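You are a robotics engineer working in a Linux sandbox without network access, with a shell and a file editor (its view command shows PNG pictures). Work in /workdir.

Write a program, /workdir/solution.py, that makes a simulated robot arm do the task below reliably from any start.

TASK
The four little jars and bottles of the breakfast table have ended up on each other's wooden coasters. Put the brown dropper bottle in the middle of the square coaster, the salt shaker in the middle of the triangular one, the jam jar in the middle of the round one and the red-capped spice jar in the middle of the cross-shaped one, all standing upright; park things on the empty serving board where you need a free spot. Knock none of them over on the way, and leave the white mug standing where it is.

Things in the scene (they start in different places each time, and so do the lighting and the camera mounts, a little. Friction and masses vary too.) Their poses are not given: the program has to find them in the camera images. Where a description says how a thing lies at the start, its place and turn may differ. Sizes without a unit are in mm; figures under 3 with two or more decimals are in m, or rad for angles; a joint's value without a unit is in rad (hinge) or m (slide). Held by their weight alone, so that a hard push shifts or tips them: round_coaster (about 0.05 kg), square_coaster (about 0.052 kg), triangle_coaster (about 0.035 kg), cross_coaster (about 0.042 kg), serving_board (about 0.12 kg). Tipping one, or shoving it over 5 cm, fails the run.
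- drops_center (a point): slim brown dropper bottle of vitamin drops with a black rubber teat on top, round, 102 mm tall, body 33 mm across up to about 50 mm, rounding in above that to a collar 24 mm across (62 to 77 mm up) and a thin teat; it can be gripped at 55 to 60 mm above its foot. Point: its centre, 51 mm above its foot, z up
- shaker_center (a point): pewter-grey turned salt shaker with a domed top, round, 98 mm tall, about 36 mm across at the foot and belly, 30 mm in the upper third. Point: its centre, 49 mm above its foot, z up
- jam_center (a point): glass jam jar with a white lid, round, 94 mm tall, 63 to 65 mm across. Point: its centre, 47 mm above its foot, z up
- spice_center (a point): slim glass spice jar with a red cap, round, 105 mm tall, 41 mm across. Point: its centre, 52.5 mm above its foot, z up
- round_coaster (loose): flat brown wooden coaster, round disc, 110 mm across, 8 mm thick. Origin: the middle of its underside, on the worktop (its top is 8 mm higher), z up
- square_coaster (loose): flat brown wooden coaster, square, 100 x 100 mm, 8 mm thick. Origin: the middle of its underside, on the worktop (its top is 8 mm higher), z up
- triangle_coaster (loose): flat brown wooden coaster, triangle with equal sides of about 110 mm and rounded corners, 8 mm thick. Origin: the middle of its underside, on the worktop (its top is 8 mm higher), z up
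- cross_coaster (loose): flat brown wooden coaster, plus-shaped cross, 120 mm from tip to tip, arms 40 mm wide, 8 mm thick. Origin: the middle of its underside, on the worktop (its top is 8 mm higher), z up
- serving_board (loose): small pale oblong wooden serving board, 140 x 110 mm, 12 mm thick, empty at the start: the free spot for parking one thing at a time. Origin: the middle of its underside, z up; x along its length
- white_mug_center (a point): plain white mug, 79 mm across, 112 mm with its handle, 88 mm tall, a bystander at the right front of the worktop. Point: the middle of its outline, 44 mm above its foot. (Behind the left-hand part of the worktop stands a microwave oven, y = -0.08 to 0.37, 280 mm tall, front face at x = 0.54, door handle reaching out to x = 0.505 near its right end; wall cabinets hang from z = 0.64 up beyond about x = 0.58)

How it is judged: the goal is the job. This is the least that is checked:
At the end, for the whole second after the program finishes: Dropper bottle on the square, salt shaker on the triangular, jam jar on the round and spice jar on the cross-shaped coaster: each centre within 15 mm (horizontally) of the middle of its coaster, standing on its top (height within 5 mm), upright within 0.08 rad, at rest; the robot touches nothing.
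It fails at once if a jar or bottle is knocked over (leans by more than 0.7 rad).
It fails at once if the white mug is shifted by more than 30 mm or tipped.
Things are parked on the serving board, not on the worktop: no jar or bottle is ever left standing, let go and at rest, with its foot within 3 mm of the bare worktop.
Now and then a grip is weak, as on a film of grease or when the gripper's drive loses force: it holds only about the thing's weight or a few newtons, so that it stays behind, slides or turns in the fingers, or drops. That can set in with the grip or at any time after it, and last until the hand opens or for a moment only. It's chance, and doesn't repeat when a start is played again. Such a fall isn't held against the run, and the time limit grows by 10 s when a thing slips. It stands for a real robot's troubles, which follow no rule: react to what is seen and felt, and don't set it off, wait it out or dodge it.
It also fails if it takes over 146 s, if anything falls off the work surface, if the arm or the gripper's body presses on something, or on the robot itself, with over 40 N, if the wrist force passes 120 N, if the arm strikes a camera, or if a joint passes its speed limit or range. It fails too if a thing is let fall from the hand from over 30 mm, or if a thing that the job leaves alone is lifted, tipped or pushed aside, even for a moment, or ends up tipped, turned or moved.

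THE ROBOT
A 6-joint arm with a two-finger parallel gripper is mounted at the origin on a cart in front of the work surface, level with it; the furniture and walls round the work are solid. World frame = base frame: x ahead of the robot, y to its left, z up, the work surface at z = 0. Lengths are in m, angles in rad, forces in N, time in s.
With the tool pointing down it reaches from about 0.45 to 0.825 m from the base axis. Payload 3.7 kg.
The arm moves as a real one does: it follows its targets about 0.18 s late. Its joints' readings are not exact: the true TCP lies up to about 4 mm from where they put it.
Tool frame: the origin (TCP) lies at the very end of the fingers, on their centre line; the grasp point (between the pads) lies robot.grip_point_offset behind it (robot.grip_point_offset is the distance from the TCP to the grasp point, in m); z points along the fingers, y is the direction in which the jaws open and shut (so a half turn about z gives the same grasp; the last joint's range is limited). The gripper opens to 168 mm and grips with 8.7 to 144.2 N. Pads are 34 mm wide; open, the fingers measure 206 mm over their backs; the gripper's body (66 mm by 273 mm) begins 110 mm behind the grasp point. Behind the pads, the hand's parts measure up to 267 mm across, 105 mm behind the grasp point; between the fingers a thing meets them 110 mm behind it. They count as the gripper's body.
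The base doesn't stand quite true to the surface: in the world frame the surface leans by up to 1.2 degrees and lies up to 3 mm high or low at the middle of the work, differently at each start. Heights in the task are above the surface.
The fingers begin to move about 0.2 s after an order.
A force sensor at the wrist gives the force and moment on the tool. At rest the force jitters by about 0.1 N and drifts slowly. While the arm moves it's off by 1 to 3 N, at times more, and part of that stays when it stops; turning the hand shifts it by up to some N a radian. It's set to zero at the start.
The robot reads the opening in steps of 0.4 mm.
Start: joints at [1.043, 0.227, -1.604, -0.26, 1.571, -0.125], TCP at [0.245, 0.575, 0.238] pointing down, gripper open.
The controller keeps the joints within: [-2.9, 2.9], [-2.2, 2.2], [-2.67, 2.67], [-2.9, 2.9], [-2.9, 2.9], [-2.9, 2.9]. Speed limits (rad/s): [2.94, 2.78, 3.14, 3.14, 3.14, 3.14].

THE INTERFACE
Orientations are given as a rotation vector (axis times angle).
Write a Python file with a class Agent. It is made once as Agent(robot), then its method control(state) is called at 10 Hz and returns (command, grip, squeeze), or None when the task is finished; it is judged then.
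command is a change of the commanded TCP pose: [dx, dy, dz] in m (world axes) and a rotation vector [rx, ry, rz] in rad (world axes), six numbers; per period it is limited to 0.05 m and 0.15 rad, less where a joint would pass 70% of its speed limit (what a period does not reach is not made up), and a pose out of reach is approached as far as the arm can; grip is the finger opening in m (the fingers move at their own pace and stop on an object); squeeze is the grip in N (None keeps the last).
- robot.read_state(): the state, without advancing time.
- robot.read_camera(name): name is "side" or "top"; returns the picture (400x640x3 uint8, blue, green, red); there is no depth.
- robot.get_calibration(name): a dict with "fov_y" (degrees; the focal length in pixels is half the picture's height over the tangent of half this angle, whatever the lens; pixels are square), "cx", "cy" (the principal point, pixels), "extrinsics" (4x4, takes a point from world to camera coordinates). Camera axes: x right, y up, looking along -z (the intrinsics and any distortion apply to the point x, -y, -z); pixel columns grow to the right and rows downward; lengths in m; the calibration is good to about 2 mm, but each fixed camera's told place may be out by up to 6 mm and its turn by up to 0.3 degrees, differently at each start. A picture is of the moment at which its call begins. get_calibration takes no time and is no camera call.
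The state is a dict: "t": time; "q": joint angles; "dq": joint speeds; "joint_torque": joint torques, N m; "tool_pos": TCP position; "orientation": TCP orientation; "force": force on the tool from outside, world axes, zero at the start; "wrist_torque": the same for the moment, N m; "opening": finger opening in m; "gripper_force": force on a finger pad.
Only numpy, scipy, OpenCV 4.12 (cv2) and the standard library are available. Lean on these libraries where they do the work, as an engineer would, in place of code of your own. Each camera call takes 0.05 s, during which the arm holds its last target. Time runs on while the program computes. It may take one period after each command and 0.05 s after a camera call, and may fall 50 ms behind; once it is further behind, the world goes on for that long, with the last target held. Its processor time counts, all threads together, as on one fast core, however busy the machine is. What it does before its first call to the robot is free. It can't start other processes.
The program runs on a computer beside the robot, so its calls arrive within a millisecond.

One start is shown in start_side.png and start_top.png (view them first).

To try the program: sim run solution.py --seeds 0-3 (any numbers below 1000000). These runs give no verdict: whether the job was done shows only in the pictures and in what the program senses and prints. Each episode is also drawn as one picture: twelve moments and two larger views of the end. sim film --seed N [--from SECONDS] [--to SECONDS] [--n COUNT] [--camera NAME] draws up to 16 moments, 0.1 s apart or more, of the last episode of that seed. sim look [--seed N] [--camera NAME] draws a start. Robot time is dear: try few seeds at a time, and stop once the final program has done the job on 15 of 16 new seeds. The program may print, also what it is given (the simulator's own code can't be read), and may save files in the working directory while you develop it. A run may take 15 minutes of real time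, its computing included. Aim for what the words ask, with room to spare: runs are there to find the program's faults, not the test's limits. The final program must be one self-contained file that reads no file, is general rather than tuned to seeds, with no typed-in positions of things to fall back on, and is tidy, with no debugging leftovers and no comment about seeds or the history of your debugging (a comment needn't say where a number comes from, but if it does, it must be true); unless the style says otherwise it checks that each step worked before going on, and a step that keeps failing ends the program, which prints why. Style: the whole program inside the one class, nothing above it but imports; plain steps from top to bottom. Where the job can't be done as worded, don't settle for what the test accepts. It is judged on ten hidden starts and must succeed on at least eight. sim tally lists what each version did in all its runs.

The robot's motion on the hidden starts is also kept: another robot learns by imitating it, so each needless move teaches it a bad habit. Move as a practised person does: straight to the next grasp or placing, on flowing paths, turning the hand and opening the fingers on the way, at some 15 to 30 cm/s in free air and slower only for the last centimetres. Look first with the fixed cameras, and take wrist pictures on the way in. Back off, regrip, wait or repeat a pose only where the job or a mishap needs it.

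View /workdir/start_side.png

View /workdir/start_top.png

```bash
cd /workdir; ls -la; sim --help; sim run --help; sim look --help; sim film --help; python3 -V; nproc
```

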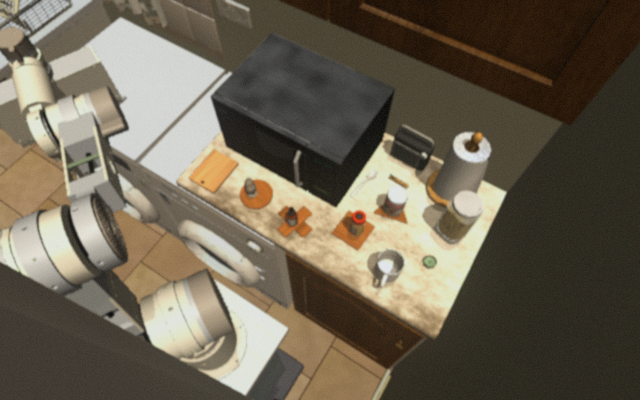

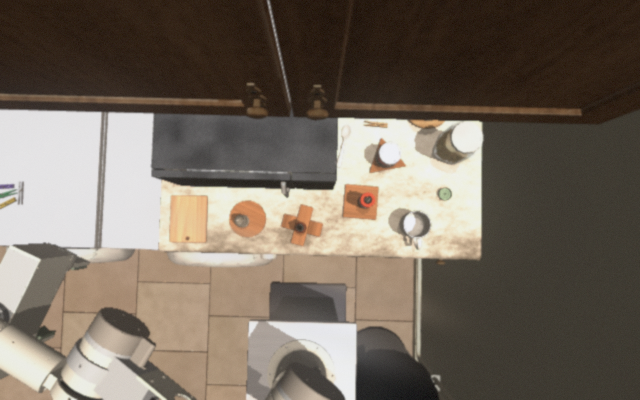

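```text
total 808
drwxr-xr-x  3 agent agent   4096 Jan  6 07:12 .
drwxr-xr-x 23 root  root    4096 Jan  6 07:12 ..
drwxr-xr-x  2 agent agent   4096 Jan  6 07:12 pics
-rw-r--r--  1 agent agent 443224 Jan  1  1970 start_side.png
-rw-r--r--  1 agent agent 367485 Jan  1  1970 start_top.png
usage: sim [-h] {run,look,film,tally} ...

positional arguments:
  {run,look,film,tally}

options:
  -h, --help            show this help message and exit
usage: sim run [-h] [--seeds SEEDS] [--film] program

positional arguments:
  program

options:
  -h, --help     show this help message and exit
  --seeds SEEDS
  --film
usage: sim look [-h] [--seed SEED] [--camera CAMERA]

options:
  -h, --help       show this help message and exit
  --seed SEED
  --camera CAMERA
usage: sim film [-h] [--seed SEED] [--from START] [--to STOP] [--n N]
                [--camera CAMERA]

options:
  -h, --help       show this help message and exit
  --seed SEED
  --from START
  --to STOP
  --n N
  --camera CAMERA
Python 3.13.15
4
```

```bash
cd /workdir; mkdir -p data; cat > probe.py <<'E'
import numpy as np, cv2, pickle, time
class Agent:
    def __init__(s, robot):
        s.r=robot
        print([a for a in dir(robot) if not a.startswith('_')], robot.grip_point_offset)
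    def control(s, st):
        r=s.r
        d={'st':st}
        for n in('side','top'):
            d[n]=[r.read_camera(n) for _ in range(4)]
            d[n+'_cal']=r.get_calibration(n)
        print(st, d['side_cal'], d['top_cal'])
        pickle.dump(d,open('data/p_%d.pkl'%time.time_ns(),'wb'))
        return None
E
sim run probe.py --seeds 0-1; ls data pics; sim tally
```

```text
seed 0: ran (1.7 s)
  peaks (forces smoothed over 0.04 s; joint_speed as a share of its limit): {'wrist_N': 0.04, 'joint_speed': 0.0}
  printed:
    ['IKError', 'get_calibration', 'grip_point_offset', 'read_camera', 'read_state'] 0.0115
    {'t': 0.0, 'q': array([ 1.04289984,  0.22662392, -1.60423268, -0.25952115,  1.57080423,
           -0.12510627]), 'dq': array([ 7.44372783e-04, -5.56171336e-04, -8.89440405e-04, -6.68195798e-04,
           -1.27073935e-03,  5.31808323e-05]), 'joint_torque': array([-1.49212994e-01, -5.02225258e+01,  3.69735505e+01, -8.80174640e+00,
           -3.61997165e-02,  1.11683409e-02]), 'tool_pos': array([0.24490008, 0.5748541 , 0.23835002]), 'orientation': array([ 2.62071856e+00,  1.73204565e+00, -7.64676414e-04]), 'force': array([0., 0., 0.]), 'wrist_torque': array([-5.36676866e-05, -7.55121496e-04,  4.56780846e-04]), 'gripper_force': 0.0, 'opening': 0.167926} {'fov_y': 49.56851082636229, 'cx': 313.5831890418278, 'cy': 196.0746080296314, 'extrinsics': array([[ 0.47288984, -0.88081748, -0.02314658, -0.2733535 ],
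           [ 0.77916337,  0.40575909,  0.47776983, -0.40510159],
           [-0.41143609, -0.24396746,  0.87818006, -1.17831343],
           [ 0.        ,  0.        ,  0.        ,  1.        ]])} {'fov_y': 46.16786660655727, 'cx': 316.7024955083486, 'cy': 203.75435514377688, 'extrinsics': array([[ 0.00268476, -0.99995057, -0.00957365, -0.01551624],
           [ 0.99826201,  0.00211637,  0.05889382, -0.52423682],
           [-0.05887065, -0.00971513,  0.99821834, -1.35387447],
           [ 0.        ,  0.        ,  0.        ,  1.        ]])}
seed 1: ran (1.7 s)
  peaks (forces smoothed over 0.04 s; joint_speed as a share of its limit): {'wrist_N': 0.02, 'joint_speed': 0.0}
  printed:
    ['IKError', 'get_calibration', 'grip_point_offset', 'read_camera', 'read_state'] 0.0115
    {'t': 0.0, 'q': array([ 1.04291032,  0.22722911, -1.60495908, -0.25953269,  1.57081715,
           -0.12509861]), 'dq': array([-3.17655902e-04,  2.98724595e-04, -1.21309151e-03, -7.12702402e-05,
            1.79373225e-03,  9.42861097e-04]), 'joint_torque': array([-7.25044450e-01, -4.44662902e+01,  3.37594652e+01, -8.84688083e+00,
           -3.58028191e-02,  2.60581746e-02]), 'tool_pos': array([0.24472506, 0.57457488, 0.23758204]), 'orientation': array([ 2.62023712,  1.73173276, -0.00263204]), 'force': array([0., 0., 0.]), 'wrist_torque': array([0.00875229, 0.00583452, 0.00329796]), 'gripper_force': 0.0, 'opening': 0.167926} {'fov_y': 49.56851082636229, 'cx': 313.5831890418278, 'cy': 196.0746080296314, 'extrinsics': array([[ 0.47912637, -0.8776749 , -0.01116695, -0.28684177],
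           [ 0.79237654,  0.42701867,  0.43565407, -0.39822889],
           [-0.37759415, -0.21758178,  0.9000449 , -1.20499123],
           [ 0.        ,  0.        ,  0.        ,  1.        ]])} {'fov_y': 46.16786660655727, 'cx': 316.7024955083486, 'cy': 203.75435514377688, 'extrinsics': array([[-0.01919807, -0.99978878,  0.00733643, -0.02250433],
           [ 0.9996521 , -0.01906167,  0.0182298 , -0.4910603 ],
           [-0.01808611,  0.00768385,  0.99980691, -1.36683057],
           [ 0.        ,  0.        ,  0.        ,  1.        ]])}
2 run
data:
p_1799219572767523535.pkl
p_1799219572863057865.pkl

pics:
version 1, probe.py: 2 runs, on seeds 0-1; peak wrist force 0 N, highest fall 0 mm, largest shift of a thing to be left alone 0 mm
The program as it stands hasn't run.
```

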